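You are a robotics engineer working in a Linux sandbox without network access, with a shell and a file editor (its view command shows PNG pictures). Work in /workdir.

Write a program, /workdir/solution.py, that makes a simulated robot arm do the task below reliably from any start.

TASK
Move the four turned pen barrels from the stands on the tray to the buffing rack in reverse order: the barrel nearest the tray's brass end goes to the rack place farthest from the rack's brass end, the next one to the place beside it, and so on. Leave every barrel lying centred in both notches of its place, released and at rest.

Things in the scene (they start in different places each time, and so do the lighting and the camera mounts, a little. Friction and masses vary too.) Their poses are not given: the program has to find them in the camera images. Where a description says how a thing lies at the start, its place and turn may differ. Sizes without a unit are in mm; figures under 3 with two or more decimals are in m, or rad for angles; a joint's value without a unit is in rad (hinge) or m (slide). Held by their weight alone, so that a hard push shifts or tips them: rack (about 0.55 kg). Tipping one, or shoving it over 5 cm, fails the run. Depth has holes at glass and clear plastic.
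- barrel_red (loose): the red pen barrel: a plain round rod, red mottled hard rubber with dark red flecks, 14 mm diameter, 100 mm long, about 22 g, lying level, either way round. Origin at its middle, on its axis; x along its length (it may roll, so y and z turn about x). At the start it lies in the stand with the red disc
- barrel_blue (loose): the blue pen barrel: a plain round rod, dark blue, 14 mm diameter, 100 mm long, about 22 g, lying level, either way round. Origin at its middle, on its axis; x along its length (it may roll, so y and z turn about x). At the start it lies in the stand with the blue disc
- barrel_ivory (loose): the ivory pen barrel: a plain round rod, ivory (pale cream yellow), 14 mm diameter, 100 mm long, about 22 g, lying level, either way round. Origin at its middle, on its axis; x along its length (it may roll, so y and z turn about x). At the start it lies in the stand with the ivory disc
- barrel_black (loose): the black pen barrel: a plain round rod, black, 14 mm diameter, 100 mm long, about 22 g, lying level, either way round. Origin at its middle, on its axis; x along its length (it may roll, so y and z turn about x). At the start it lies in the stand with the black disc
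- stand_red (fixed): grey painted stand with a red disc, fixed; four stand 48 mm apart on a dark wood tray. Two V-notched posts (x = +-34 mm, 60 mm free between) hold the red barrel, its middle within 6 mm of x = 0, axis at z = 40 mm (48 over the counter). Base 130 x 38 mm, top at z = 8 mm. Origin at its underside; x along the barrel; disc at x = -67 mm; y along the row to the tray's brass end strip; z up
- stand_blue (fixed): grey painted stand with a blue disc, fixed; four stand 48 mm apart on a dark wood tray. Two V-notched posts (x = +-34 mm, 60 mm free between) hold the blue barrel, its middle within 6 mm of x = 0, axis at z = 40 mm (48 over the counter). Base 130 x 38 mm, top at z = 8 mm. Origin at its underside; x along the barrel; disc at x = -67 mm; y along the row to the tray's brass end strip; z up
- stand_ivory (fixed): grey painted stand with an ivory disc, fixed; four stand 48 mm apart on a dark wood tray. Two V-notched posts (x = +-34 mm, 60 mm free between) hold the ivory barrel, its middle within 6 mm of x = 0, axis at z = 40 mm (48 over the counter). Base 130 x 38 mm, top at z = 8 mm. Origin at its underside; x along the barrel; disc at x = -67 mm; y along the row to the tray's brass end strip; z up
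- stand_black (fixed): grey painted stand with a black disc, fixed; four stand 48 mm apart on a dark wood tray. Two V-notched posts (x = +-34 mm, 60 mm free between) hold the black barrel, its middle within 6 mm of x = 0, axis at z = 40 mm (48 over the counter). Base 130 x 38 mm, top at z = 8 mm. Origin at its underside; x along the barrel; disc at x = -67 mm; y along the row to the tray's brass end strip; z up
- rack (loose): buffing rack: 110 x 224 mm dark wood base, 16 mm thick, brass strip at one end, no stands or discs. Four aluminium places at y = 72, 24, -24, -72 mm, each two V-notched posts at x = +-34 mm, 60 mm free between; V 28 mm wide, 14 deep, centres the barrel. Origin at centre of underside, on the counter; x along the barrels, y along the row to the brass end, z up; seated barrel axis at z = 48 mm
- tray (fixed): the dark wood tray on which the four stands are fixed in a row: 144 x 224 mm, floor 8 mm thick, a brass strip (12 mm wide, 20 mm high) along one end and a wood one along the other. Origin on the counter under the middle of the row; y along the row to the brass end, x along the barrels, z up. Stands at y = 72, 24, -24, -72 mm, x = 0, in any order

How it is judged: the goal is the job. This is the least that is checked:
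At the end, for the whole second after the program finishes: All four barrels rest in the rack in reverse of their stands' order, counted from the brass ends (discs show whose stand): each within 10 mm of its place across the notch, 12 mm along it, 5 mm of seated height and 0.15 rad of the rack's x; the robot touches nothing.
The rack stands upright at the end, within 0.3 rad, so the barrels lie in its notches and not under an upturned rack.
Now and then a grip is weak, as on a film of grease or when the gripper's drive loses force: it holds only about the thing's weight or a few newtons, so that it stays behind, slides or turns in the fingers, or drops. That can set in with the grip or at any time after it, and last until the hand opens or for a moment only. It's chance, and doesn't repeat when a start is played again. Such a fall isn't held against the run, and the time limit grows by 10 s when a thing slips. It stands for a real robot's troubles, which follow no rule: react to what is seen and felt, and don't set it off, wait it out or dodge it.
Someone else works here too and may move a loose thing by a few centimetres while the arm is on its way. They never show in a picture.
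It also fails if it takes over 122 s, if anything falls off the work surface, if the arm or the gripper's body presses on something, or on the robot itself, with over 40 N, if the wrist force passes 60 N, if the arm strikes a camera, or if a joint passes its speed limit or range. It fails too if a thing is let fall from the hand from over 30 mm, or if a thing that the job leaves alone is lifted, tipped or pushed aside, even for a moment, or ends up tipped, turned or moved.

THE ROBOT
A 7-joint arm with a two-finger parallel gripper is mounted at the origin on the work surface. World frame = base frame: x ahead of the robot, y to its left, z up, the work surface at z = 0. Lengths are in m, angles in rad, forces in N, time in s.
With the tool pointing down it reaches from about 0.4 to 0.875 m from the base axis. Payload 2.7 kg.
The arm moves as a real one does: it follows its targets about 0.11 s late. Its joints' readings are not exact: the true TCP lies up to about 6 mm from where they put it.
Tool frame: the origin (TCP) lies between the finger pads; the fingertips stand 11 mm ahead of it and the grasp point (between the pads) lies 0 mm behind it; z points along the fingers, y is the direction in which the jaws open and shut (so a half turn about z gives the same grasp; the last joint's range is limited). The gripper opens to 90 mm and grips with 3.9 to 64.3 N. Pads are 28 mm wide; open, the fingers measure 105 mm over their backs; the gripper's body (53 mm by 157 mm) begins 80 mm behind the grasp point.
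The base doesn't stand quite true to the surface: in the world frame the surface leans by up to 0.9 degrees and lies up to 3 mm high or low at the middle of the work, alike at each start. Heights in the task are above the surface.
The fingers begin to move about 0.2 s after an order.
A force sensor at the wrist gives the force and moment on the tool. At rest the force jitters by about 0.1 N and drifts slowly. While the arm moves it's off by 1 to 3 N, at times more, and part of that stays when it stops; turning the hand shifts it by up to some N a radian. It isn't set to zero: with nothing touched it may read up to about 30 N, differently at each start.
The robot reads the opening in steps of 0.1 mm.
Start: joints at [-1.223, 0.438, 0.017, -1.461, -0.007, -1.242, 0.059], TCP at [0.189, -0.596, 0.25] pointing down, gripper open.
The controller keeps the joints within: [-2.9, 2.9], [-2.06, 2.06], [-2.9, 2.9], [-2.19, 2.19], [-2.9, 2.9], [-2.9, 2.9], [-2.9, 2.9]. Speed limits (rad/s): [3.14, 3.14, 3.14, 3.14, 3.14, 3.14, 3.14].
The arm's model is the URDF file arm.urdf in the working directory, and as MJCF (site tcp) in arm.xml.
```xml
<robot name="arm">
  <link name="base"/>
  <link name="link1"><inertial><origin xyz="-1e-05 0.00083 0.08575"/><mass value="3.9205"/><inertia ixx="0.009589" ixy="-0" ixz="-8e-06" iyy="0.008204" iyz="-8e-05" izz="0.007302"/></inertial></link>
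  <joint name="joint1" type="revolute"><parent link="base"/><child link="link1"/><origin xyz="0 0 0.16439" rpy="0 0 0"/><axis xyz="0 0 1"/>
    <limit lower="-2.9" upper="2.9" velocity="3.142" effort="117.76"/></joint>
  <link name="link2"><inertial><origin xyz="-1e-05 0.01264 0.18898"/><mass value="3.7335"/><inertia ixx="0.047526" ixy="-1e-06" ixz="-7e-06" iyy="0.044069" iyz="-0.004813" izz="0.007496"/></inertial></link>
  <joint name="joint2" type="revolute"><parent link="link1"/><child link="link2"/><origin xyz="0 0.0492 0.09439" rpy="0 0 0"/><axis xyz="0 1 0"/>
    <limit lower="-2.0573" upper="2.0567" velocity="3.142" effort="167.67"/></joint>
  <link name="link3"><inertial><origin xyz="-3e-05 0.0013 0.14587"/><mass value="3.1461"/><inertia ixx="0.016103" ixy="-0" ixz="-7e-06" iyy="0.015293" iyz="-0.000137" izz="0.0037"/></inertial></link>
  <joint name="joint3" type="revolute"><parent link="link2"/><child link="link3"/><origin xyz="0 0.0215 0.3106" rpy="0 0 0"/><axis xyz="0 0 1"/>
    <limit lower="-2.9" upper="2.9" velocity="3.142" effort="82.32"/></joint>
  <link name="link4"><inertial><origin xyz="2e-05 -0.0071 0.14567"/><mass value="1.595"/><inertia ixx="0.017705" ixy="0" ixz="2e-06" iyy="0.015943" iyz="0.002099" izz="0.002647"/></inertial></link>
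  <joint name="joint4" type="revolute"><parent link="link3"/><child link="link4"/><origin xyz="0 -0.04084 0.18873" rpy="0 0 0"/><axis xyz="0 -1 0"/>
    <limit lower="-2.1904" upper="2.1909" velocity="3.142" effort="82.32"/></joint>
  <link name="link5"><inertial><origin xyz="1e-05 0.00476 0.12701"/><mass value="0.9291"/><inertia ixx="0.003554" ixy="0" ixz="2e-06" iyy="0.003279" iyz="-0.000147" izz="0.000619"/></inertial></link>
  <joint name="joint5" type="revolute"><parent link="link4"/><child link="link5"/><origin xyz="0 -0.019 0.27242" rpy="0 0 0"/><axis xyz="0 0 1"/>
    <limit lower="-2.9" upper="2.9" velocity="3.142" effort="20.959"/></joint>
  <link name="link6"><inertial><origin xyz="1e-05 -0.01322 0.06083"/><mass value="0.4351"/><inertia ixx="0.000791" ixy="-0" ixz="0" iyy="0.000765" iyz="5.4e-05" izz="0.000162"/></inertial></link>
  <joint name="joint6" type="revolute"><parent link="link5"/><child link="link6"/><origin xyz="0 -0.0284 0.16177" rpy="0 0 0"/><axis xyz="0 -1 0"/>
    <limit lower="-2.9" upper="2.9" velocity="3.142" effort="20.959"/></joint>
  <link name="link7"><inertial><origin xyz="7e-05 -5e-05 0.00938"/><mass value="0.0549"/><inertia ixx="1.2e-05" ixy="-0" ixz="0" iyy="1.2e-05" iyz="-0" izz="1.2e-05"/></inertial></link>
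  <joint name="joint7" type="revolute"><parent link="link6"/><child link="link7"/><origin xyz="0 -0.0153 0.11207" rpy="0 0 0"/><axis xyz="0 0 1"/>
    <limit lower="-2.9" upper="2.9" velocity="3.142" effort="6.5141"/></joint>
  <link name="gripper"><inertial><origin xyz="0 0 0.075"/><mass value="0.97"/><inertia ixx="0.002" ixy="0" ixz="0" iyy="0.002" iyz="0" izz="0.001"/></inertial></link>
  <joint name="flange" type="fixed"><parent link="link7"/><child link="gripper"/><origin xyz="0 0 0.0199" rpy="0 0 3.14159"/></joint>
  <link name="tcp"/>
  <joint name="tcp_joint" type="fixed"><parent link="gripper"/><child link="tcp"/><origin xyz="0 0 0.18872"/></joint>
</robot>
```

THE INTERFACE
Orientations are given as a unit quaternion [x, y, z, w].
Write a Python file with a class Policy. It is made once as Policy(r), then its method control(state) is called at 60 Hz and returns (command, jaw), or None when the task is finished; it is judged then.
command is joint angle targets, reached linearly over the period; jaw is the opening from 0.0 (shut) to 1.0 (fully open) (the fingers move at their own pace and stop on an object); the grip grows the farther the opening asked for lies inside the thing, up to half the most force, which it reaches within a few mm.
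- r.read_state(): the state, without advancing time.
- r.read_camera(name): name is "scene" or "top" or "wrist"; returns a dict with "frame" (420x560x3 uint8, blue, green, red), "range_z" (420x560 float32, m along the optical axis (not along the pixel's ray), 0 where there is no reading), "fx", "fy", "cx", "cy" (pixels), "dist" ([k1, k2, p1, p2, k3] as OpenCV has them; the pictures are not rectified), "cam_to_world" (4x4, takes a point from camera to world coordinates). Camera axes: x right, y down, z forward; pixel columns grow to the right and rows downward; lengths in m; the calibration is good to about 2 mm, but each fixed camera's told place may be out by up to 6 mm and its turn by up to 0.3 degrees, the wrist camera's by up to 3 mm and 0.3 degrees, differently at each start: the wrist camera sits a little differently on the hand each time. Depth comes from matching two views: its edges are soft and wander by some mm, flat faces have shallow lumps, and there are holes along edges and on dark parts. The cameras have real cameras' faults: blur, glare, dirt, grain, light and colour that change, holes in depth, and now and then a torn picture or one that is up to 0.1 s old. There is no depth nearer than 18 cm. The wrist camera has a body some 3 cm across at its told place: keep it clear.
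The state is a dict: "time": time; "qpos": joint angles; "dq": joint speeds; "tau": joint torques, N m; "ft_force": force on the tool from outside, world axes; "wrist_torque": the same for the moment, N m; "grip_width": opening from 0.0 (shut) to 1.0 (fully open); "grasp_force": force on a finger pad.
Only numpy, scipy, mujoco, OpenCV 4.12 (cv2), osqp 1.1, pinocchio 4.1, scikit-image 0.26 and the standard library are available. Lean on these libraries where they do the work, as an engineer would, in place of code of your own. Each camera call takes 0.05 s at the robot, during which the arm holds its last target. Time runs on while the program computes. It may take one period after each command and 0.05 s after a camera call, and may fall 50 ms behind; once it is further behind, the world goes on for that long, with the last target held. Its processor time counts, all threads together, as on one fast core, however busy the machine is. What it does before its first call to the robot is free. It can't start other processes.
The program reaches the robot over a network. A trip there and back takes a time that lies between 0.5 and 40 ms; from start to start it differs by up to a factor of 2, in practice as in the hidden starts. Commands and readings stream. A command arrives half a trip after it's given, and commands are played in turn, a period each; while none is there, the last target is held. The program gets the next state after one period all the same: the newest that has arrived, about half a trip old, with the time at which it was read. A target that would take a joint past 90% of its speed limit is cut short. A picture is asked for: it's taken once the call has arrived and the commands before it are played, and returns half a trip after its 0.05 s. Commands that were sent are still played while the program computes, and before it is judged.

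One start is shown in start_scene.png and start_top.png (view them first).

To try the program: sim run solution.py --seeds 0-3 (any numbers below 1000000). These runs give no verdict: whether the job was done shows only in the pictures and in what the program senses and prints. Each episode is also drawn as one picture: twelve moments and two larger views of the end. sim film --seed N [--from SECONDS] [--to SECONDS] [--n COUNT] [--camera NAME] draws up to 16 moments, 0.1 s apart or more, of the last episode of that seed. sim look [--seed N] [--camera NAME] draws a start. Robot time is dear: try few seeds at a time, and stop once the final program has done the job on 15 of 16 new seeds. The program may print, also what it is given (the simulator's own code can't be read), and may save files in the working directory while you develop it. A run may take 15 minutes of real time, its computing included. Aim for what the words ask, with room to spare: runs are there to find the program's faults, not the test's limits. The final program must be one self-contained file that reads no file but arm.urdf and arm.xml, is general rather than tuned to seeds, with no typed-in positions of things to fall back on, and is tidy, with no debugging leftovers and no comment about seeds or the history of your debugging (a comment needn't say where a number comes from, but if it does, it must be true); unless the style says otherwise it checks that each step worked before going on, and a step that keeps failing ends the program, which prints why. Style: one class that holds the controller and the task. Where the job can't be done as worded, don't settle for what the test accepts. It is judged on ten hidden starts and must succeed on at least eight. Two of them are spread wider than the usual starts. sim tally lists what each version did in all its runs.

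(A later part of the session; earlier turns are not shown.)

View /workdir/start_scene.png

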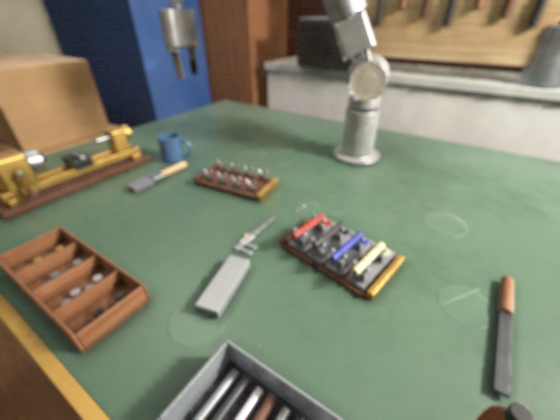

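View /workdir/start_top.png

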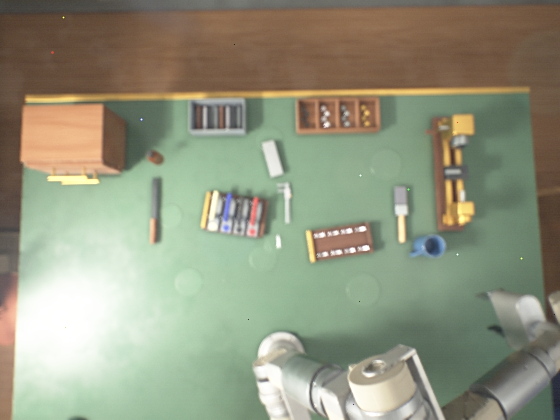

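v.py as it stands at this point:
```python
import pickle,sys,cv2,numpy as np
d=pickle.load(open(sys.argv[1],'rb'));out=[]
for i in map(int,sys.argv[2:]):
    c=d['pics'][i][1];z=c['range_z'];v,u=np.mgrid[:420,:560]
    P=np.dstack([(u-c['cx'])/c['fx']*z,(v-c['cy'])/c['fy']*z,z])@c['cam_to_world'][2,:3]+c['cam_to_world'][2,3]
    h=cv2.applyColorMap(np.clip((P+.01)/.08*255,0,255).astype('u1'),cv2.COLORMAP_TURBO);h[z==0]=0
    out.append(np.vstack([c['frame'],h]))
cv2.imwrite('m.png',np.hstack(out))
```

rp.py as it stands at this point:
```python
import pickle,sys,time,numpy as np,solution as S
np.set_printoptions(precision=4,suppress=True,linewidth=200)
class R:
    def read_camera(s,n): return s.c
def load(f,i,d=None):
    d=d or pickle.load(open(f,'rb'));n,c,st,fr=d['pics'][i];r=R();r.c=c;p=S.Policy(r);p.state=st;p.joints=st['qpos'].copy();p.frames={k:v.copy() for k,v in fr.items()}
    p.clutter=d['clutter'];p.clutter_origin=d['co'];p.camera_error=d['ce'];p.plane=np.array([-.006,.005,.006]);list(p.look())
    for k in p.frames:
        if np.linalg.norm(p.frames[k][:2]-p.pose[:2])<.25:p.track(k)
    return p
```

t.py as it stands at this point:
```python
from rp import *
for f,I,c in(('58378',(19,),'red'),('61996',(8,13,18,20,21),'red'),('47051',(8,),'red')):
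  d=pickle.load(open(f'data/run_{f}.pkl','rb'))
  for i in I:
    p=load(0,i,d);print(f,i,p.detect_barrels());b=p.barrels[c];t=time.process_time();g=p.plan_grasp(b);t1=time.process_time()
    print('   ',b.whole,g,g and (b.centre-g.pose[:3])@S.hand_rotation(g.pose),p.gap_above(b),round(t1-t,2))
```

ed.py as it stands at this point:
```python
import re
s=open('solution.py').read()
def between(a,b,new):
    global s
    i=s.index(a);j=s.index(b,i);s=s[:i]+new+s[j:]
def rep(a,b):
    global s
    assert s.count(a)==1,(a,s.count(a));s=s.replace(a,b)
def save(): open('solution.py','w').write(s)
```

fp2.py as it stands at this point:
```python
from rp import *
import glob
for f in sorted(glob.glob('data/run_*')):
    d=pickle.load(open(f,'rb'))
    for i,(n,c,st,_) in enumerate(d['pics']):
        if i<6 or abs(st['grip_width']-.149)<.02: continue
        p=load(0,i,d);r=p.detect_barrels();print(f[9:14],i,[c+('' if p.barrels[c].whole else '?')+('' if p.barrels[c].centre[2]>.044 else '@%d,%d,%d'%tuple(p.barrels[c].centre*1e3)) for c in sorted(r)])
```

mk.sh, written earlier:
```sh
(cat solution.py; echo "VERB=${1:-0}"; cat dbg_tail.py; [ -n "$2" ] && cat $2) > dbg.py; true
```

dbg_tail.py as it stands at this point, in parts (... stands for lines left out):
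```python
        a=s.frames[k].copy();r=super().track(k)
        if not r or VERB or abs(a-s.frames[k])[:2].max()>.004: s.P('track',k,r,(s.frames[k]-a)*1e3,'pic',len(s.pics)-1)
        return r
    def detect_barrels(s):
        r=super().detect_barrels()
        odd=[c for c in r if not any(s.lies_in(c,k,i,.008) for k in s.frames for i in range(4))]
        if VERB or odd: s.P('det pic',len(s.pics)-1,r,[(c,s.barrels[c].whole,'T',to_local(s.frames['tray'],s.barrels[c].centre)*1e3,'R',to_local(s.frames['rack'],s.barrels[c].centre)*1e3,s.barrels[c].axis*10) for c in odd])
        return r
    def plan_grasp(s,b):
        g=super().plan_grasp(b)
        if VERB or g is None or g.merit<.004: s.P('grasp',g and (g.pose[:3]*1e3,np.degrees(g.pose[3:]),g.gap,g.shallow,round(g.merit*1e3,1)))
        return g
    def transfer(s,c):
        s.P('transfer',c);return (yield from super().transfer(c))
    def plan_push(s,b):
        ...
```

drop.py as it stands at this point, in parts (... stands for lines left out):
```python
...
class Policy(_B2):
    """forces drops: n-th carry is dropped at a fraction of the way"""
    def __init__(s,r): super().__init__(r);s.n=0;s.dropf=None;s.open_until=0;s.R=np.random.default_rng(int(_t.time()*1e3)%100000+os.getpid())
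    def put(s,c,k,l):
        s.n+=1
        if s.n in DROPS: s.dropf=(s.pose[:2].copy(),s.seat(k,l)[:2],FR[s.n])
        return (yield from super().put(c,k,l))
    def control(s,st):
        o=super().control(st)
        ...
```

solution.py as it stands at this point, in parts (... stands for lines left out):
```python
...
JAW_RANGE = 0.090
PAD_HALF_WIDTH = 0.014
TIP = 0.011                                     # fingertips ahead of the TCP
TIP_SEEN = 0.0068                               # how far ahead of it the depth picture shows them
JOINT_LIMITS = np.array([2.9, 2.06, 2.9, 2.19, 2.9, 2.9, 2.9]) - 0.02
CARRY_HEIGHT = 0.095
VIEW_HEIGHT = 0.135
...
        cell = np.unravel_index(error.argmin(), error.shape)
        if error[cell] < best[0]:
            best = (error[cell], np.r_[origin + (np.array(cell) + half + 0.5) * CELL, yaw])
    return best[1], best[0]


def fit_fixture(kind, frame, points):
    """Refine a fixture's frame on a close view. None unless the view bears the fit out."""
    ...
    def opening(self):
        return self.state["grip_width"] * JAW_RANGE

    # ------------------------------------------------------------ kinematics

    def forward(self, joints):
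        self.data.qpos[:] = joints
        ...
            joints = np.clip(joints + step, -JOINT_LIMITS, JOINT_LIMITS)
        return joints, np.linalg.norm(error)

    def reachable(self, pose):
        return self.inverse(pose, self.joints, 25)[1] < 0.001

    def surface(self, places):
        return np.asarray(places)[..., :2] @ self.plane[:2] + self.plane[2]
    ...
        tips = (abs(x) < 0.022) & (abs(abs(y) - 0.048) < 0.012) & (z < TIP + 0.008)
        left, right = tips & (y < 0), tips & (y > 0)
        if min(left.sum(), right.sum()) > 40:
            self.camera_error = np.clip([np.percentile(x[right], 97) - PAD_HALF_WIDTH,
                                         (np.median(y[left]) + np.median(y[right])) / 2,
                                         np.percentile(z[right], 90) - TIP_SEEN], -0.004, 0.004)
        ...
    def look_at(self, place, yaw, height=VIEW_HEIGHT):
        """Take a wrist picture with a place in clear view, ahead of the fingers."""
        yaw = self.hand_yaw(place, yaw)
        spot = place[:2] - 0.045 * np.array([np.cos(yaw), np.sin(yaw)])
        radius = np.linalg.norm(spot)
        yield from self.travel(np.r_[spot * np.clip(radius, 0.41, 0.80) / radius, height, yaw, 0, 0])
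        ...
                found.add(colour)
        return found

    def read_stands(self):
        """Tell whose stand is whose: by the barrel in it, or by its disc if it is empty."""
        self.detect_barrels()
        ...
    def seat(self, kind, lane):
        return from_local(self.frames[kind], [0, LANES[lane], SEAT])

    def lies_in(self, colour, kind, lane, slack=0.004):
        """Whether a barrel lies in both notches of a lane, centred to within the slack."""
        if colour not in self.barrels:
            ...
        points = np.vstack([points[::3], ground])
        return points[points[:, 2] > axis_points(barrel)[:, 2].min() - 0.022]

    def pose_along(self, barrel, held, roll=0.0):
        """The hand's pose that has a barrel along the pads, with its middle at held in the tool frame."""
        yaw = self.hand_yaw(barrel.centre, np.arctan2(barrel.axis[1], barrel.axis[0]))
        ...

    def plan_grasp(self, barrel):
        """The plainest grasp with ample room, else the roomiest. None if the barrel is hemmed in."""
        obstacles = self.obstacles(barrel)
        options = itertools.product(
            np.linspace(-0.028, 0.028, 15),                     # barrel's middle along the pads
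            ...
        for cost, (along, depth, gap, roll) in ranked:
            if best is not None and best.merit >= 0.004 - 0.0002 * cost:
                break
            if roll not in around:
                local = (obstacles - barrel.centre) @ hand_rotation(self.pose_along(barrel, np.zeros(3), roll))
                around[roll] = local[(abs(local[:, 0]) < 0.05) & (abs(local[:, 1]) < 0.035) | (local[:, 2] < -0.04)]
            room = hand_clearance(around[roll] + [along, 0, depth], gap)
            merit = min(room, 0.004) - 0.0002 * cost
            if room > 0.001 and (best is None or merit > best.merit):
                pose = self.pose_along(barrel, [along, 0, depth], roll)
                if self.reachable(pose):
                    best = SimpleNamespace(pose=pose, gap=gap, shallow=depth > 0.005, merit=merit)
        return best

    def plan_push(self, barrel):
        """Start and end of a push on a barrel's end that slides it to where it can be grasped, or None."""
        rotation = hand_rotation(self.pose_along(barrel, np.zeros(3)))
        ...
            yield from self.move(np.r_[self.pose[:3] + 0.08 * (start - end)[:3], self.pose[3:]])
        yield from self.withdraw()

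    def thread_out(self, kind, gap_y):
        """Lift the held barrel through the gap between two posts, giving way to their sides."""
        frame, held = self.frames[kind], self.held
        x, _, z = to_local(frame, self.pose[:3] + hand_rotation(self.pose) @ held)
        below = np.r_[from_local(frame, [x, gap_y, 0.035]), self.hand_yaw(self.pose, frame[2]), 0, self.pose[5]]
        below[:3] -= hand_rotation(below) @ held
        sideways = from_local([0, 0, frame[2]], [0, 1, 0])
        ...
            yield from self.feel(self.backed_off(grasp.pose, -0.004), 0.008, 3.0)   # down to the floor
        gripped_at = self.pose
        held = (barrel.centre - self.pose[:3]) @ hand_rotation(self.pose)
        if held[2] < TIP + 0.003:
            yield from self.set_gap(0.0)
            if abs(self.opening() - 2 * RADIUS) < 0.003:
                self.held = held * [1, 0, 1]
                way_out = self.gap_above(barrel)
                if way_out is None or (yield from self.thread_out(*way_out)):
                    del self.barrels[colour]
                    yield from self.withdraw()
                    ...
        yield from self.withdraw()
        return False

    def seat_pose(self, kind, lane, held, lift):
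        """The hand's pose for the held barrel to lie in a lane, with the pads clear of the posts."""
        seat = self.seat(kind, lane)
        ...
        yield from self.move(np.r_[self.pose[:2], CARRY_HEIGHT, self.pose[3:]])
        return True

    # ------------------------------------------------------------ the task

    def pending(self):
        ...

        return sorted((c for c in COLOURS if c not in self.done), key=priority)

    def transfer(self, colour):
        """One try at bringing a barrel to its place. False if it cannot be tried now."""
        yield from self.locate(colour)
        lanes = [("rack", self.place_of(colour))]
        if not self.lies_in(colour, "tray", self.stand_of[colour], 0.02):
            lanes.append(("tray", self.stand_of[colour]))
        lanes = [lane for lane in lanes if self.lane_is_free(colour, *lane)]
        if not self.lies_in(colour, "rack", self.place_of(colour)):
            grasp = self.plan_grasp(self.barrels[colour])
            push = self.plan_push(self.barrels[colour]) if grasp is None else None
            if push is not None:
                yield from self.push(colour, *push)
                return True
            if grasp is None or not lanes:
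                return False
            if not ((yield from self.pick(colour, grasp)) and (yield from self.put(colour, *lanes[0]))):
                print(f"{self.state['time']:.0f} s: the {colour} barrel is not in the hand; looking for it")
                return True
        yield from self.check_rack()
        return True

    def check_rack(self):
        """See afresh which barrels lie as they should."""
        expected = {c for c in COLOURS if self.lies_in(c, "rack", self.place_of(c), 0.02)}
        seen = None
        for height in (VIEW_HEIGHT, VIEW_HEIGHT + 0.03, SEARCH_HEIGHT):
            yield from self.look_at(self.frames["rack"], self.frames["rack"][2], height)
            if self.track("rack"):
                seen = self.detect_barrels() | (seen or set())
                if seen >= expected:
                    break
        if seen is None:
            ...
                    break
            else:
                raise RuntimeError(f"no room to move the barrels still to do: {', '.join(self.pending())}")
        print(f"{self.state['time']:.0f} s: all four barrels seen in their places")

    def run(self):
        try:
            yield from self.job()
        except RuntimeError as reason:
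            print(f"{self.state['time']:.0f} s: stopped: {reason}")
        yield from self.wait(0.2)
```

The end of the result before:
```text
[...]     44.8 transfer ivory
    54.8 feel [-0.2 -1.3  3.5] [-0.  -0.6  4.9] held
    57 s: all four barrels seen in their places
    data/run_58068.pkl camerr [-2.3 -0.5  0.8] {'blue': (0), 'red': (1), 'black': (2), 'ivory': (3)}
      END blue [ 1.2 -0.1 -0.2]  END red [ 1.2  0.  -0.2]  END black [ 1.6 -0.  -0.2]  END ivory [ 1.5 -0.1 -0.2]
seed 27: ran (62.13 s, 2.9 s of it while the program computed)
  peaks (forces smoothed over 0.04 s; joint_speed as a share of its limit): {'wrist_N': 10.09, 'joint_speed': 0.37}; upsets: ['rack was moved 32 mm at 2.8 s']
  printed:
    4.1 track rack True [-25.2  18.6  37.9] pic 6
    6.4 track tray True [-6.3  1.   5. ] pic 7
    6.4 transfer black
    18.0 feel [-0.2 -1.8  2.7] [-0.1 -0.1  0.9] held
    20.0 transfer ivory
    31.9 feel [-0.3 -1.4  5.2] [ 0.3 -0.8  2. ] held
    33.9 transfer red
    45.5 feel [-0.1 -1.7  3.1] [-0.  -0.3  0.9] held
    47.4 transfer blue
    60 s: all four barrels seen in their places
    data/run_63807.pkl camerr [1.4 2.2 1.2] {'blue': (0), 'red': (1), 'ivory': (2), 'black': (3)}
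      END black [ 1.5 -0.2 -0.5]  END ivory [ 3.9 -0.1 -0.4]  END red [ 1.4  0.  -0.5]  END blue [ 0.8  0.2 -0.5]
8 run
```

```bash
cd /workdir; python3 v.py data/run_57292.pkl 11 15 16 17; cat > t.py <<'E'
from rp import *
import glob
d=pickle.load(open('data/run_57292.pkl','rb'));G=d['log']
for i in range(9,len(d['pics'])):
    p=load(0,i,d);print(i,round(p.state['time'],1),p.frames['rack']*1e3,(p.pose[:3]*1e3).round(1),p.plane, [(c,p.barrels[c].whole,(S.to_local(p.frames['rack'],p.barrels[c].centre)*1e3).round(1)) for c in p.detect_barrels()])
for f in sorted(glob.glob('data/run_*')):
    d=pickle.load(open(f,'rb'));G=d['log'];w=(G[:,16]>0)&(G[:,15]<25)&(G[:,13]>.008);t=G[w,0]
    print(f,d['ce']*1e3,'weak',[(float(round(a[0],1)),float(round(a[-1]-a[0],2))) for a in np.split(t,np.flatnonzero(np.diff(t)>.2)+1) if len(a)])
    for i in np.flatnonzero(np.diff(G[:,16])>0): print('   close dF',(G[i,10:13]-G[i-25,10:13]).round(1),'err',((G[i-25,7:10]-G[i-25,1:4])*1e3).round(1),end='')
    print()
    for i in np.flatnonzero(np.diff(G[:,16])<0): print('   open  dF',(G[i,10:13]-G[i+28,10:13]).round(1),'err',((G[i,7:10]-G[i,1:4])*1e3).round(1),end='')
    print()
E
python3 t.py
```

View /workdir/m.png

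```text
9 13.1 [ 391.478    94.3391 -233.9418] [408.5 164.1  91.9] [-0.002   0.0103  0.0045] []
10 14.0 [ 391.5418   94.1252 -233.6603] [407.5 165.1  66. ] [-0.0021  0.0102  0.0044] []
11 17.8 [ 391.5071   94.1734 -232.3625] [393.4 118.8 135.4] [-0.0019  0.0103  0.0047] [('red', np.False_, array([16.5, 71.6, 47.7]))]
12 18.8 [ 391.4736   94.5708 -232.3529] [379.7 168.4 135. ] [-0.002   0.0109  0.0046] [('red', np.False_, array([ 3.6, 71.8, 47.7]))]
13 19.7 [ 390.8019   94.8748 -235.0622] [370.6 175.9 154.7] [-0.0021  0.0111  0.0047] [('red', np.True_, array([ 0.8, 71.8, 47.7]))]
14 20.7 [ 392.0799   94.0147 -236.8603] [393.  120.9 136.7] [-0.0021  0.0105  0.0048] [('red', np.False_, array([14.9, 71.8, 47.8]))]
15 21.6 [ 391.6674   93.8382 -231.9185] [391.7 116.2 163.4] [-0.002   0.0104  0.0048] [('red', np.False_, array([10.2, 72. , 47.8]))]
16 22.8 [ 392.4479   94.1296 -232.2405] [392.8 117.7 260.2] [-0.0021  0.0108  0.0052] [('red', np.True_, array([-0.2, 71.8, 47.6]))]
17 24.7 [ 392.4479   94.1296 -232.2405] [ 532.5 -200.5  135.9] [-0.0033  0.0061  0.0047] [('ivory', np.True_, array([ 219.8, -151.4,   47.8])), ('blue', np.True_, array([ 248.8, -243.2,   47.8])), ('black', np.True_, array([ 228.4, -198.8,   47.8]))]
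18 30.7 [ 391.3057   94.0398 -233.7058] [398.4 117.1  92.4] [-0.0021  0.0101  0.0046] [('red', np.False_, array([19.4, 71.9, 47.8]))]
19 31.6 [ 391.3106   93.9438 -233.9785] [402.1 120.4  68.3] [-0.0021  0.01    0.0045] []
20 32.2 [ 391.2357   93.9238 -232.6232] [401.7 119.1  68.4] [-0.0019  0.0099  0.0045] []
21 32.9 [ 391.2166   93.8138 -231.9655] [401.2 118.9  68. ] [-0.0018  0.0099  0.0044] []
22 33.5 [ 391.292    93.8692 -233.3011] [400.7 118.7  67.5] [-0.0019  0.0099  0.0045] []
23 34.2 [ 391.2083   93.9365 -232.9368] [400.5 118.6  67.6] [-0.0019  0.01    0.0045] []
data/run_48698.pkl [-0.4711  0.7972  1.7741] weak []
   close dF [0.2 0.1 0.2] err [ 0.2  0.6 -0.2]   close dF [ 0.2 -0.9  0.9] err [-0.1  0.  -0.3]   close dF [ 0.2 -1.   0.5] err [-0.1  0.  -0.3]   close dF [ 0.2 -1.2  0.8] err [-0.1  0.  -0.3]
   open  dF [ 0.2 -0.2 -0.2] err [-0.1 -0.1 -0.2]   open  dF [ 0.1 -0.7  0.5] err [ 0.1 -0.4  0. ]   open  dF [ 0.3 -1.2  1.6] err [ 0.2 -0.6  0.2]   open  dF [ 0.2 -1.1  1.7] err [ 0.2 -0.6  0.1]
data/run_48837.pkl [ 1.1621  0.4023 -0.0183] weak []
   close dF [-0.5 -2.   1.5] err [-0.4 -0.3 -0.3]   close dF [-0.4 -2.1  1.8] err [-0.2 -0.2 -0.2]   close dF [-0.5 -2.2  1.7] err [-0.2 -0.1 -0.2]   close dF [-0.3 -0.7  0.6] err [-0.2 -0.1 -0.2]
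   open  dF [-0.1 -0.1  0.7] err [ 0.  -0.6  0.3]   open  dF [-0.3 -1.1  1.6] err [ 0.1 -0.5  0.3]   open  dF [-0.6 -0.2  1.6] err [-0.2 -0.6  0.1]   open  dF [-0.1  0.   1.3] err [-0.1 -0.2  0.1]
data/run_55193.pkl [-0.2691 -1.4803 -0.3244] weak [(37.3, 3.84), (41.3, 1.7), (54.5, 0.92)]
   close dF [-0.3 -0.8  0.9] err [-0.5 -0.2 -0.3]   close dF [-0.2 -2.1  1.3] err [-0.3 -0.1 -0.2]   close dF [ 0.1 -0.3  0.4] err [-0.3 -0.1 -0.2]   close dF [-0.1 -0.7  0.4] err [-0.3 -0.1 -0.2]
   open  dF [-0.  -0.8  0.3] err [-0.7 -0.8 -0. ]   open  dF [ 0.4 -0.8  1.3] err [ 0.  -0.1 -0.5]   open  dF [-0.2 -0.7  0.6] err [-0.3 -0.5 -0. ]   open  dF [ 0.1 -0.4  0.2] err [ 0.  -0.2  0. ]
data/run_55455.pkl [0.5062 0.2959 0.4003] weak []
   close dF [ 0.  -0.9  1.2] err [-0.1 -0.  -0.2]   close dF [-0.1 -0.5  0.4] err [-0.1  0.  -0.3]   close dF [ 0.1 -0.9  0.3] err [-0.1  0.  -0.3]   close dF [-0.  -0.7  0.5] err [-0.1  0.  -0.3]
   open  dF [-0.1 -0.5  0.4] err [ 0.1 -0.5  0. ]   open  dF [ 0.1 -0.6  0.6] err [ 0.  -0.4  0. ]   open  dF [-0.3 -0.2 -0. ] err [-0.  -0.3 -0. ]   open  dF [-0.1 -0.9  1.8] err [ 0.  -0.7  0.1]
data/run_57292.pkl [ 3.6763 -1.8591  0.5914] weak []
   close dF [-0.1 -1.1  1.2] err [-0.2  0.1 -0.2]   close dF [-0.1 -0.5  0.1] err [-0.1  0.  -0.3]
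   open  dF [-0.  -1.4  1.5] err [-0.2 -0.4 -0. ]
data/run_58068.pkl [-2.3489 -0.5346  0.7806] weak [(52.4, 0.12)]
   close dF [ 0.3 -0.9  0.6] err [-0.5 -0.3 -0.3]   close dF [ 0.3 -0.6  0.3] err [-0.3 -0.2 -0.2]   close dF [-0.1 -1.1  0.8] err [-0.3 -0.1 -0.2]   close dF [ 0.1 -1.   0.8] err [-0.3 -0.1 -0.2]
   open  dF [-0.3 -1.   1.5] err [-0.1 -0.6  0.2]   open  dF [-0.2 -0.5  0.8] err [-0.1 -0.4  0.1]   open  dF [-0.2 -0.6  0.4] err [-0.1 -0.5  0.1]   open  dF [-2.5  1.1 11.7] err [ 0.  -0.1 -0.7]
data/run_60513.pkl [-0.2595  0.724  -1.5994] weak [(22.4, 0.25), (46.3, 1.83), (48.4, 2.63)]
   close dF [-0.2 -1.5  1.3] err [-0.5 -0.3 -0.4]   close dF [-0.2 -2.   1.5] err [-0.3 -0.2 -0.3]   close dF [-0.1 -0.5  0.5] err [-0.3 -0.1 -0.2]   close dF [-0.3 -1.6  1.1] err [-0.3 -0.1 -0.2]
   open  dF [-0.2 -0.8  0.9] err [-0.1 -0.4  0.1]   open  dF [-0.4 -1.5  3.4] err [-0.  -0.7 -1.3]   open  dF [-0.3 -0.8  0.7] err [-0.  -0.4  0.1]   open  dF [ 0.1 -0.1  0.1] err [-0.1 -0.1 -0.1]
data/run_63807.pkl [1.3934 2.1939 1.2231] weak [(25.5, 0.25)]
   close dF [-0.2 -1.4  1.5] err [-0.2  0.1 -0.2]   close dF [ 0.1 -0.5  0.7] err [-0.1 -0.1 -0.2]   close dF [-0.1 -0.5  0.7] err [-0.1  0.  -0.2]   close dF [ 0.1 -0.5  0.5] err [-0.1 -0.1 -0.2]
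   open  dF [-0.2 -2.3  3.6] err [-0.  -0.1 -0.6]   open  dF [-2.6  2.2 10. ] err [ 0.1 -0.1 -0.7]   open  dF [-0.4 -0.4  0.5] err [ 0.1 -0.3 -0.7]   open  dF [-0.5 -1.3  2.1] err [-0.  -0.6  0.1]
```

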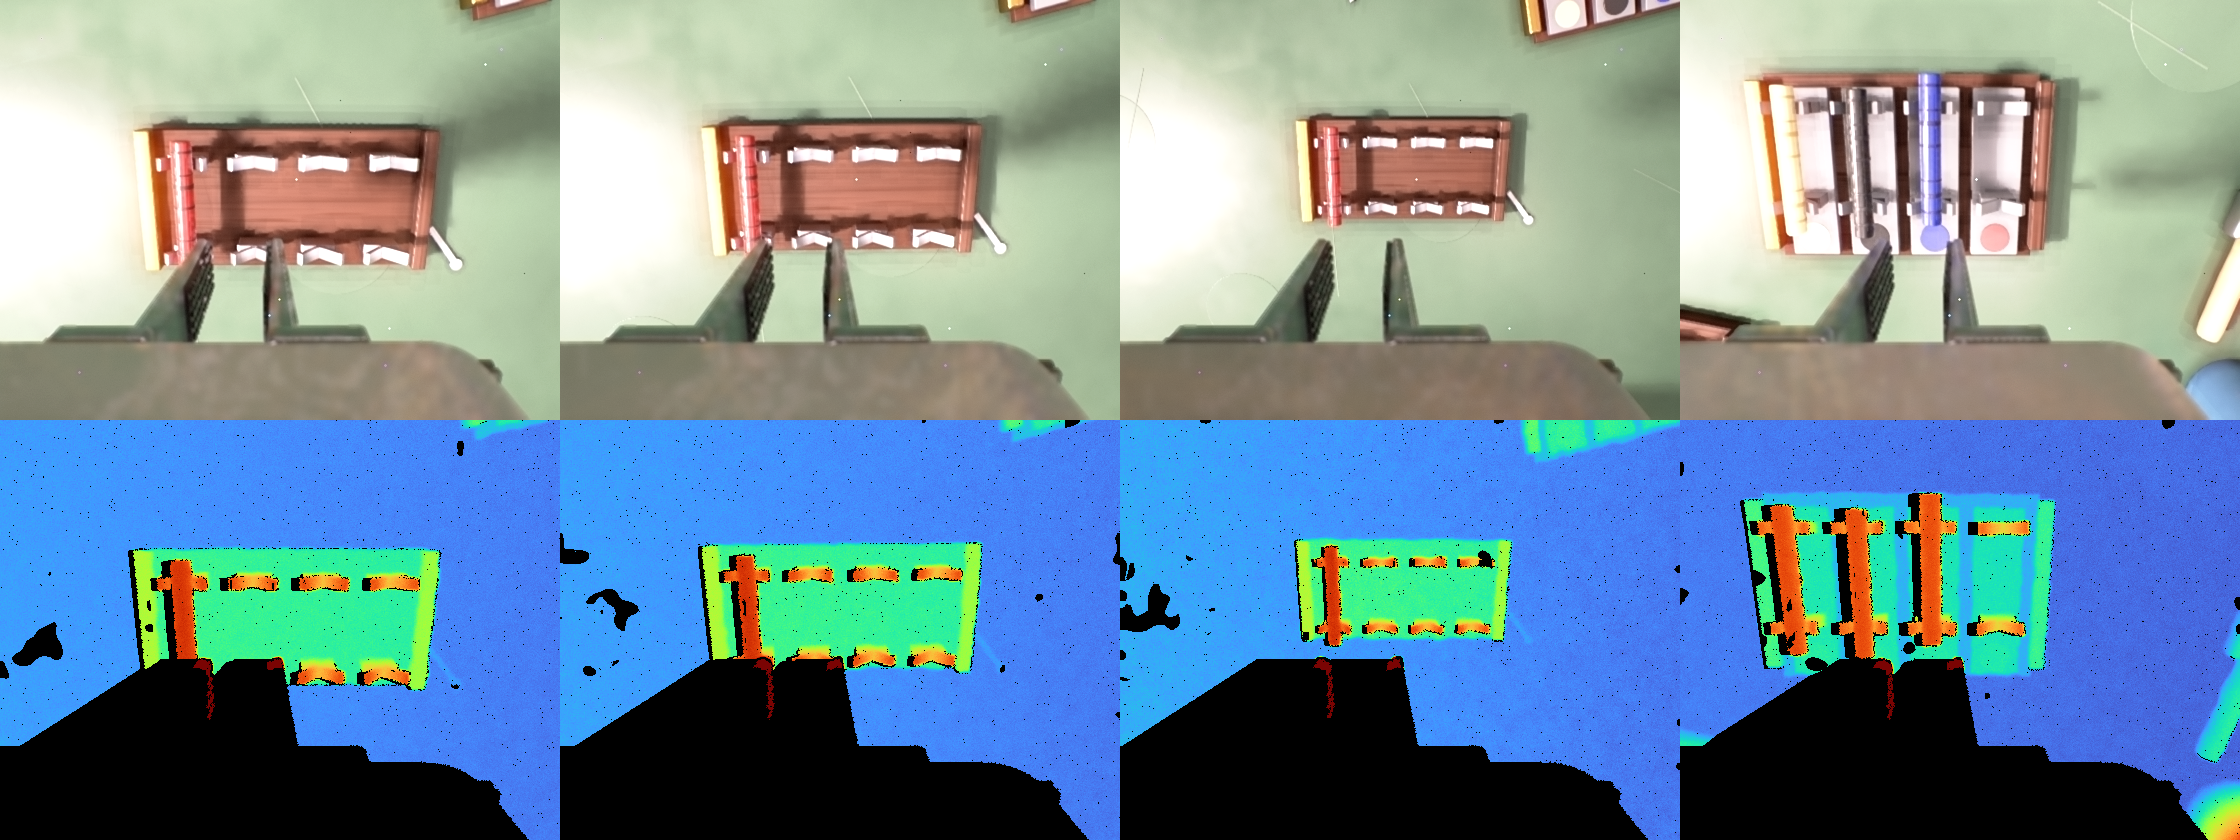

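```bash
cd /workdir; cat > e7.py <<'E'
from ed import *
rep("TIP_SEEN = 0.0068                               # how far ahead of it the depth picture shows them\n",
    "TIPS_SEEN = np.array([0.014, 0.0006, 0.0068])   # what calibrate_wrist_camera reads with no error\nLEANS = (0.0, 0.1, 0.2, 0.3, -0.1, -0.2, 0.4)   # hand pitches that extend the reach, in rad\n")
between("            self.camera_error = np.clip","        yield\n\n    def look(",'''            seen = [np.percentile(x[right], 97), (np.median(y[left]) + np.median(y[right])) / 2,
                    np.percentile(z[right], 90)]
            self.camera_error = np.clip(seen - TIPS_SEEN, -0.005, 0.005)
''')
rep('''    def reachable(self, pose):
        return self.inverse(pose, self.joints, 25)[1] < 0.001
''','''    def reachable(self, pose, margin=0.0):
        """Whether the arm can take a pose, and could if it were nearer the base by the margin."""
        nearer = np.r_[pose[:2] * (1 - margin / np.linalg.norm(pose[:2])), pose[2:]]
        return all(self.inverse(p, self.joints, 20)[1] < 0.001 for p in ([pose, nearer] if margin else [pose]))
''')
between("        spot = place[:2] - 0.045","    def track",'''        spot = place[:2] * np.clip(np.linalg.norm(place[:2]), 0.30, 0.85) / np.linalg.norm(place[:2])
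        for lean in LEANS:
            pose = np.r_[spot, SEAT, yaw, lean, 0]
            pose[:3] -= hand_rotation(pose) @ [0.050, 0, height - SEAT]
            if self.reachable(pose, 0.01):
                break
        else:
            pose = np.r_[0.5 * spot / np.linalg.norm(spot), SEARCH_HEIGHT, yaw, 0, 0]
        yield from self.travel(pose)
        yield from self.look()

''')
between("    def detect_barrels","    def read_stands",'''    def over_fixture(self, place):
        return any(np.all(abs(to_local(frame, place)[:2]) < [0.11, 0.15]) for frame in self.frames.values())

    def could_be_barrel(self, rod):
        """Thin walls and tool handles look round too, but were there from the start, or lie too high."""
        line = axis_points(rod)
        return (np.median(self.clutter_height(line)) < 0.0065
                and np.median(self.fixtures_distance(line)) > 0.004
                and (self.over_fixture(rod.centre) or line[:, 2].min() < RADIUS + 0.0018))

    def mismatch(self, rod, feature, colour):
        """How unlike a barrel a rod is, by its colour and by where that barrel was last seen."""
        cost = np.linalg.norm(feature - COLOURS[colour]) - 0.03 * rod.whole
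        known = self.barrels.get(colour)
        if known is None:
            return cost
        if rod_coordinates(known.centre, known.axis, axis_points(rod))[1].mean() < 0.012 \\
                and np.linalg.norm(known.centre - rod.centre) < 0.04:
            return cost - 0.12
        return cost + (known.whole and not self.over_fixture(rod.centre))

    def detect_barrels(self):
        """Note the barrels in the last picture, and give their colours."""
        points, colours = self.view.points, self.view.colours
        loose = np.flatnonzero((points[:, 2] > 0.007) & (points[:, 2] < 0.11))
        loose = loose[self.fixtures_distance(points[loose]) > 0.0025]
        new = self.clutter_height(points[loose]) < 0.008
        rods, cost = [], []
        for centre, axis, members, length in find_rods(points[loose], new, self.rng):
            rod = SimpleNamespace(centre=centre, axis=axis, whole=length > LENGTH - 0.008)
            if self.could_be_barrel(rod):
                feature = colour_feature(colours[loose[members]], self.surface_level())
                rods.append(rod)
                cost.append([min(self.mismatch(rod, feature, colour), 0.15) for colour in COLOURS])
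        found = set()
        for i, j in zip(*linear_sum_assignment(np.reshape(cost, (-1, 4)))):
            colour, known = list(COLOURS)[j], self.barrels.get(list(COLOURS)[j])
            if cost[i][j] < 0.15 and (rods[i].whole or known is None or not known.whole):
                self.barrels[colour] = rods[i]
                found.add(colour)
        return found

''')
rep("def lies_in(self, colour, kind, lane, slack=0.004)","def lies_in(self, colour, kind, lane, slack=0.005)")
rep("                if seen >= expected:","                if seen >= expected and all(self.barrels[c].whole for c in expected):")
between("    def pose_along","        obstacles = self.obstacles(barrel)",'''    def pose_along(self, barrel, held, roll=0.0, lean=0.0):
        """The hand's pose that has a barrel between the pads, with its middle at held in the tool frame."""
        yaw = self.hand_yaw(barrel.centre, np.arctan2(barrel.axis[1], barrel.axis[0]))
        axis = barrel.axis * np.sign(barrel.axis[:2] @ [np.cos(yaw), np.sin(yaw)])
        pose = np.r_[barrel.centre, yaw, lean - np.arcsin(axis[2]), roll]
        pose[:3] -= hand_rotation(pose) @ held
        return pose

    def choose_lean(self, barrel, kind, lane):
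        """The least pitch of the hand against the barrel with which it reaches both barrel and lane."""
        seat = self.seat(kind, lane)
        for lean in LEANS:
            if (self.reachable(np.r_[seat, self.hand_yaw(seat, self.frames[kind][2]), lean, 0], 0.015)
                    and self.reachable(self.pose_along(barrel, np.zeros(3), 0.0, lean), 0.005)):
                return lean
        return 0.0

    def plan_grasp(self, barrel, lean):
        """The plainest grasp with ample room, else the roomiest. None if the barrel is hemmed in."""
''')
between("            if roll not in around","        return best\n\n    def plan_push",'''            if roll not in around:
                rotation = hand_rotation(self.pose_along(barrel, np.zeros(3), roll, lean))
                local = (obstacles - barrel.centre) @ rotation
                around[roll] = local[(abs(local[:, 0]) < 0.05) & (abs(local[:, 1]) < 0.035) | (local[:, 2] < -0.04)]
            held = [along, 0, depth - along * np.tan(lean)]
            room = hand_clearance(around[roll] + held, gap)
            merit = min(room, 0.004) - 0.0002 * cost
            if room > 0.001 and (best is None or merit > best.merit):
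                pose = self.pose_along(barrel, held, roll, lean)
                if self.reachable(pose):
                    best = SimpleNamespace(pose=pose, gap=gap, lean=lean, shallow=depth > 0.005, merit=merit)
''')
rep("self.hand_yaw(self.pose, frame[2]), 0, self.pose[5]]","self.hand_yaw(self.pose, frame[2]), lean, self.pose[5]]")
rep("def thread_out(self, kind, gap_y):","def thread_out(self, kind, gap_y, lean):")
rep("self.thread_out(*way_out)","self.thread_out(*way_out, grasp.lean)")
rep("        if held[2] < TIP + 0.003:","        if held[2] + held[0] * np.tan(grasp.lean) < TIP + 0.003:")
between("    def seat_pose","    # ------------------------------------------------------------ the task",'''    def seat_pose(self, kind, lane, held, lean, lift):
        """The hand's pose for the held barrel to lie in a lane, with the pads clear of the posts."""
        seat = self.seat(kind, lane)
        pose = np.r_[seat + [0, 0, lift], self.hand_yaw(seat, self.frames[kind][2]), lean, 0]
        room = 0.012 - 0.01 * abs(lean)
        off_centre = held[0] - np.clip(held[0], -room, room)
        pose[:3] -= hand_rotation(pose) @ (held - off_centre * np.array([1, 0, -np.tan(lean)]))
        return pose

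    def hover_over(self, kind, lane, lean):
        """Bring the held barrel to just over a lane, until a fresh picture confirms the aim."""
        held = self.held
        yield from self.travel(self.seat_pose(kind, lane, held, lean, CARRY_HEIGHT - SEAT), 0.22)
        for _ in range(5):
            if self.held is None:
                break
            yield from self.look()
            if not self.track(kind):
                yield from self.move(self.pose + [0, 0, 0.03, 0, 0, 0])
                continue
            hover = self.seat_pose(kind, lane, held, lean, 0.020)
            if not self.reachable(self.seat_pose(kind, lane, held, lean, 0.0)):
                break
            aimed = np.linalg.norm(hover[:3] - self.pose[:3]) < 0.004
            if np.linalg.norm(hover[:2] - self.pose[:2]) > 0.008:
                yield from self.travel(np.r_[hover[:2], CARRY_HEIGHT, hover[3:]])
            yield from self.move(hover, 0.06)
            if aimed:
                return self.held is not None
        return False

    def put(self, colour, kind, lane, lean):
        """Lay the held barrel in a lane. False if it left the hand, or the lane could not be aimed at."""
        held = self.held
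        if not (yield from self.hover_over(kind, lane, lean)):
            return False
        seated = self.seat_pose(kind, lane, held, lean, -0.0005)
        yield from self.feel(seated, 0.018, 3.0)
        if self.pose[2] > seated[2] + 0.006:    # it has shifted in the fingers: press it level
            yield from self.feel(seated, 0.008, 8.0)
        if self.held is None:
            return False
        self.held = None
        yield from self.set_gap(0.028)
        axis = from_local([0, 0, self.frames[kind][2]], [1, 0, 0])
        self.barrels[colour] = SimpleNamespace(centre=self.seat(kind, lane), axis=axis, whole=False)
        yield from self.move(np.r_[self.pose[:2], CARRY_HEIGHT, self.pose[3:]])
        return True

''')
between("    def transfer","    def check_rack",'''    def transfer(self, colour):
        """One try at bringing a barrel to its place. False if there is no room to try now."""
        yield from self.locate(colour)
        barrel, place, stand = self.barrels[colour], ("rack", self.place_of(colour)), ("tray", self.stand_of[colour])
        if self.lies_in(colour, *place):
            yield from self.check_rack()
            return True
        goal = place if self.lane_is_free(colour, *place) else stand
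        if not self.lane_is_free(colour, *goal) or goal == stand and self.lies_in(colour, *stand, 0.02):
            return False
        grasp = self.plan_grasp(barrel, self.choose_lean(barrel, *goal))
        if grasp is None:
            push = self.plan_push(barrel)
            if push is not None:
                yield from self.push(colour, *push)
            return push is not None
        if (yield from self.pick(colour, grasp)) and (yield from self.put(colour, *goal, grasp.lean)):
            yield from self.check_rack()
        elif self.held is None:
            self.report(f"the {colour} barrel is not in the hand; looking for it")
        else:
            self.report(f"cannot aim at the {goal[0]}; taking the {colour} barrel back to its stand")
            if not (yield from self.put(colour, *stand, grasp.lean)) and self.held is not None:
                raise RuntimeError(f"cannot put the {colour} barrel down")
            yield from self.check_rack()
        return True

''')
rep('''        print(f"{self.state['time']:.0f} s: all four barrels seen in their places")''','''        self.report("all four barrels seen in their places")''')
rep('''            print(f"{self.state['time']:.0f} s: stopped: {reason}")''','''            self.report(f"stopped: {reason}")''')
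rep('''    # ------------------------------------------------------------ kinematics
''','''    def report(self, message):
        print(f"{self.state['time']:.0f} s: {message}")

    # ------------------------------------------------------------ kinematics
''')
save()
E
python3 e7.py; sed -i 's/def plan_grasp(s,b):/def plan_grasp(s,b,l):/; s/super().plan_grasp(b)/super().plan_grasp(b,l)/; s/g.merit<.004:/g.merit<.0038 or l:/' dbg_tail.py; sed -i 's/def put(s,c,k,l):/def put(s,c,k,l,e):/; s/super().put(c,k,l)/super().put(c,k,l,e)/' drop.py
sed -i "s#data/run_\*#data/old/run_6[2]*#; s/f\[9:14\]/f[-9:-4]/" fp2.py; OPENBLAS_NUM_THREADS=1 python3 fp2.py | paste - - -; mv data/run_* data/old; sh mk.sh 0; sim run dbg.py --seeds 24 | sed 's/np\.[A-Za-z0-9_]*//g; s/array//g' | grep -v drawn
sed -i 's/^FR=.*/FR={1:.36,5:.4};DROPS=FR/' drop.py; sh mk.sh 0 drop.py; sim run dbg.py --seeds 6,8,21 | sed 's/np\.[A-Za-z0-9_]*//g; s/array//g'
```

```text
62039 6 []	62039 7 ['black', 'blue', 'ivory', 'red']	62039 8 ['black', 'blue', 'ivory', 'red']
62039 9 ['black', 'red@726,-35,6']	62039 10 ['black?', 'red@727,-34,6']	62039 13 ['red']
62039 14 ['red']	62039 17 ['red']	62039 18 []
62039 19 []	62039 20 ['red']	62039 21 []
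62039 22 []	62039 23 ['red']	62039 24 ['red']
seed 24: ran (56.36 s, 2.64 s of it while the program computed)
  peaks (forces smoothed over 0.04 s; joint_speed as a share of its limit): {'wrist_N': 2.56, 'joint_speed': 0.38}; upsets: ['rack was moved 35 mm at 2.2 s']
  printed:
    3.3 track rack True [-24.8 -24.5 -26.6] pic 6
    5.2 track tray True [  1.2 -10.1   0.7] pic 7
    5.2 transfer red
    6.5 grasp (([ 575.3, -248.5,   45.7]), ([-0.3,  5.6,  0. ]), 0.036, False, (4.0))
    17.7 transfer blue
    19.5 grasp (([ 577.6, -200.4,   45.9]), ([-0.2,  5.8,  0. ]), 0.036, False, (4.0))
    28.6 feel [-0.5 -1.8  2.5] [-0.2 -0.3  0.7] held
    30.5 transfer black
    32.2 grasp (([ 568.5, -152.2,   45.9]), ([-0.2, 11.4,  0. ]), 0.036, False, (4.0))
    42.5 transfer ivory
    44.2 grasp (([ 571.7, -104.1,   45.7]), ([ 0.2, 11.6,  0. ]), 0.036, False, (4.0))
    55 s: all four barrels seen in their places
    data/run_57380.pkl camerr [ 3.7 -2.5  0.6] {'ivory': (0), 'black': (1), 'blue': (2), 'red': (3)}
      END red [ 3.  -0.1 -0.3]  END blue [ 1.1 -0.1 -0.3]  END black [ 1.8 -0.3 -0.3]  END ivory [ 0.3 -0.2 -0.3]
1 run
seed 6: ran (77.41 s, 3.62 s of it while the program computed)
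  peaks (forces smoothed over 0.04 s; joint_speed as a share of its limit): {'wrist_N': 16.76, 'joint_speed': 0.4}
  printed:
    2.9 track rack True [ 0.  -4.4 -6.4] pic 6
    4.7 track tray True [  3.9  -4.8 -51.5] pic 7
    4.7 transfer blue
    10.8 DROP 0.36
    12 s: the blue barrel is not in the hand; looking for it
    12.0 transfer blue
    13.2 det pic 9 {'blue', 'ivory', 'red'} [('blue', , 'T', ([  76.6, -118.8,    6.7]), 'R', ([-19.9, 153. ,   6.7]), ([-9.9,  1.6,  0.1]))]
    14.8 det pic 10 {'blue', 'black', 'red'} [('blue', , 'T', ([  78. , -116.8,    6.8]), 'R', ([-16.6, 153.5,   6.8]), ([ 9.9, -1.5, -0. ]))]
    14.8 grasp (([628.5,  35.8,  12.3]), ([-8.6,  0. ,  0. ]), 0.036, True, (3.6))
    19.4 feel [-0.4  0.2  4.9] [0.1 0.  1.6] 
    25.4 feel [-0.1  0.2  3.3] [-0.  -0.1  1. ] held
    27.4 transfer black
    39.6 transfer red
    51.5 transfer ivory
    57.4 DROP 0.40
    59 s: the ivory barrel is not in the hand; looking for it
    58.8 transfer ivory
    60.4 det pic 24 {'blue', 'black', 'ivory', 'red'} [('ivory', , 'T', ([  94.5, -177.8,   22.8]), 'R', ([-1.9, 93.1, 22.8]), ([-9.8,  2.1,  0. ]))]
    61.8 det pic 25 {'blue', 'black', 'ivory', 'red'} [('ivory', , 'T', ([  94.7, -177.6,   22.8]), 'R', ([-3.8, 92.9, 22.8]), ([-9.8,  2.2, -0. ]))]
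    61.8 grasp (([628.1, -31.4,  34.5]), ([-12.5,  -0.1,  20.6]), 0.02, True, (1.7))
    69.8 thread ('rack', (0.096), 0.0) True
    73.8 feel [-0.6  0.4  5.6] [ 0.1 -0.1  2.9] held
    76 s: all four barrels seen in their places
    data/run_58354.pkl camerr [ 0.4  0.4 -0.5] {'blue': (0), 'black': (1), 'red': (2), 'ivory': (3)}
      END blue [ 0.6  0.2 -0.1]  END black [ 1.7  0.2 -0.2]  END red [ 0.7 -0.1 -0.2]  END ivory [-0.4  0.3 -0.2]
seed 8: ran (59.74 s, 5.08 s of it while the program computed)
  peaks (forces smoothed over 0.04 s; joint_speed as a share of its limit): {'wrist_N': 3.08, 'joint_speed': 0.26}; upsets: ['rack was moved 16 mm at 2.1 s']
  printed:
    2.8 track rack True [10.4 14.5 24.1] pic 6
    4.8 transfer red
    11.0 DROP 0.36
    12 s: the red barrel is not in the hand; looking for it
    12.4 transfer red
    15.1 det pic 10 {'red', 'blue', 'black', 'ivory'} [('red', , 'T', ([  48.7, -243.2,    6.5]), 'R', ([ 21.8, 122.3,   6.5]), ([-9.8,  1.8,  0. ]))]
    16.4 det pic 11 {'red'} [('red', , 'T', ([  49.2, -241.8,    6.7]), 'R', ([ 22. , 122.8,   6.7]), ([ 9.9, -1.7,  0. ]))]
    16.4 grasp None
    16.4 push None
    16.4 transfer blue
    29.1 transfer red
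    30.5 det pic 16 {'red', 'blue'} [('red', , 'T', ([  49. , -242.2,    6.8]), 'R', ([ 21.8, 122.8,   6.8]), ([ 9.8, -1.8,  0. ]))]
    30.5 grasp None
    30.5 push None
    30.5 transfer ivory
    42.9 transfer red
    44.3 det pic 21 {'red', 'blue', 'ivory'} [('red', , 'T', ([  48.8, -242. ,    6.7]), 'R', ([ 21.2, 123.2,   6.7]), ([-9.8,  1.8, -0. ]))]
    44.3 grasp None
    44.3 push None
    44.3 transfer black
    46.1 det pic 22 {'red', 'black'} [('red', , 'T', ([  50.2, -241.7,    6.8]), 'R', ([ 21.7, 123.6,   6.8]), ([-9.8,  1.8,  0. ]))]
    56.2 transfer red
    57.6 det pic 26 {'ivory', 'blue', 'red', 'black'} [('red', , 'T', ([  50. , -242.3,    6.7]), 'R', ([ 22.1, 123.1,   6.7]), ([-9.9,  1.7, -0. ]))]
    57.6 grasp None
    57.6 push None
    58 s: stopped: no room to move the barrels still to do: red
    data/run_62003.pkl camerr [-0.4 -1.   0.6] {'red': (0), 'blue': (1), 'ivory': (2), 'black': (3)}
      END red [ 22.1 195.1 -41.3]  END blue [0.  0.2 0.1]  END ivory [0.2 0.4 0.1]  END black [1.1 0.5 0.2]
seed 21: ran (77.24 s, 3.41 s of it while the program computed)
  peaks (forces smoothed over 0.04 s; joint_speed as a share of its limit): {'wrist_N': 7.06, 'joint_speed': 0.41}
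  printed:
    2.8 track rack True [-4.2 -8.3 -9.9] pic 6
    4.9 track tray True [  0.4 -10.7 -23.7] pic 7
    4.9 transfer red
    11.1 DROP 0.36
    13 s: the red barrel is not in the hand; looking for it
    12.6 transfer red
    13.9 det pic 9 {'red'} [('red', , 'T', ([ 181.2, -191.3,   18.7]), 'R', ([-51. , 178.9,  18.7]), ([ 9.4, -2.4,  2.4]))]
    15.5 det pic 10 {'red'} [('red', , 'T', ([ 180.7, -190.4,   18.8]), 'R', ([-51.5, 179.7,  18.8]), ([ 9.4, -2.4,  2.4]))]
    26.9 transfer ivory
    40.2 transfer blue
    51.2 feel [-0.   2.5  3.2] [-0.  -0.4  1.2] held
    53.2 transfer black
    59.8 DROP 0.40
    61 s: the black barrel is not in the hand; looking for it
    60.6 transfer black
    61.8 det pic 23 {'blue', 'black', 'red', 'ivory'} [('black', , 'T', ([ 178.3, -251. ,    6.8]), 'R', ([-57.1, 117.8,   6.8]), ([ 9.8, -1.9,  0. ]))]
    63.2 det pic 24 {'black'} [('black', , 'T', ([ 178. , -249.5,    7. ]), 'R', ([-58.8, 118.5,   7. ]), ([-9.8,  1.9, -0. ]))]
    63.2 grasp (([586.1, -16.7,  19.2]), ([-11.2,  -0. ,  11.5]), 0.036, True, (2.0))
    73.5 feel [ 0.3 -0.5  4. ] [-0.  -0.1  1. ] held
    76 s: all four barrels seen in their places
    data/run_48847.pkl camerr [ 1.2 -0.2  0.3] {'red': (0), 'ivory': (1), 'blue': (2), 'black': (3)}
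      END red [ 1.1 -0.4 -0.2]  END ivory [ 1.1 -0.3 -0.2]  END blue [ 0.4 -0.2  0. ]  END black [ 4.1 -0.2 -0. ]
seed 6 drawn, picture: /workdir/pics/film_37_6.png
seed 8 drawn, picture: /workdir/pics/film_37_8.png
seed 21 drawn, picture: /workdir/pics/film_37_21.png
3 run
```

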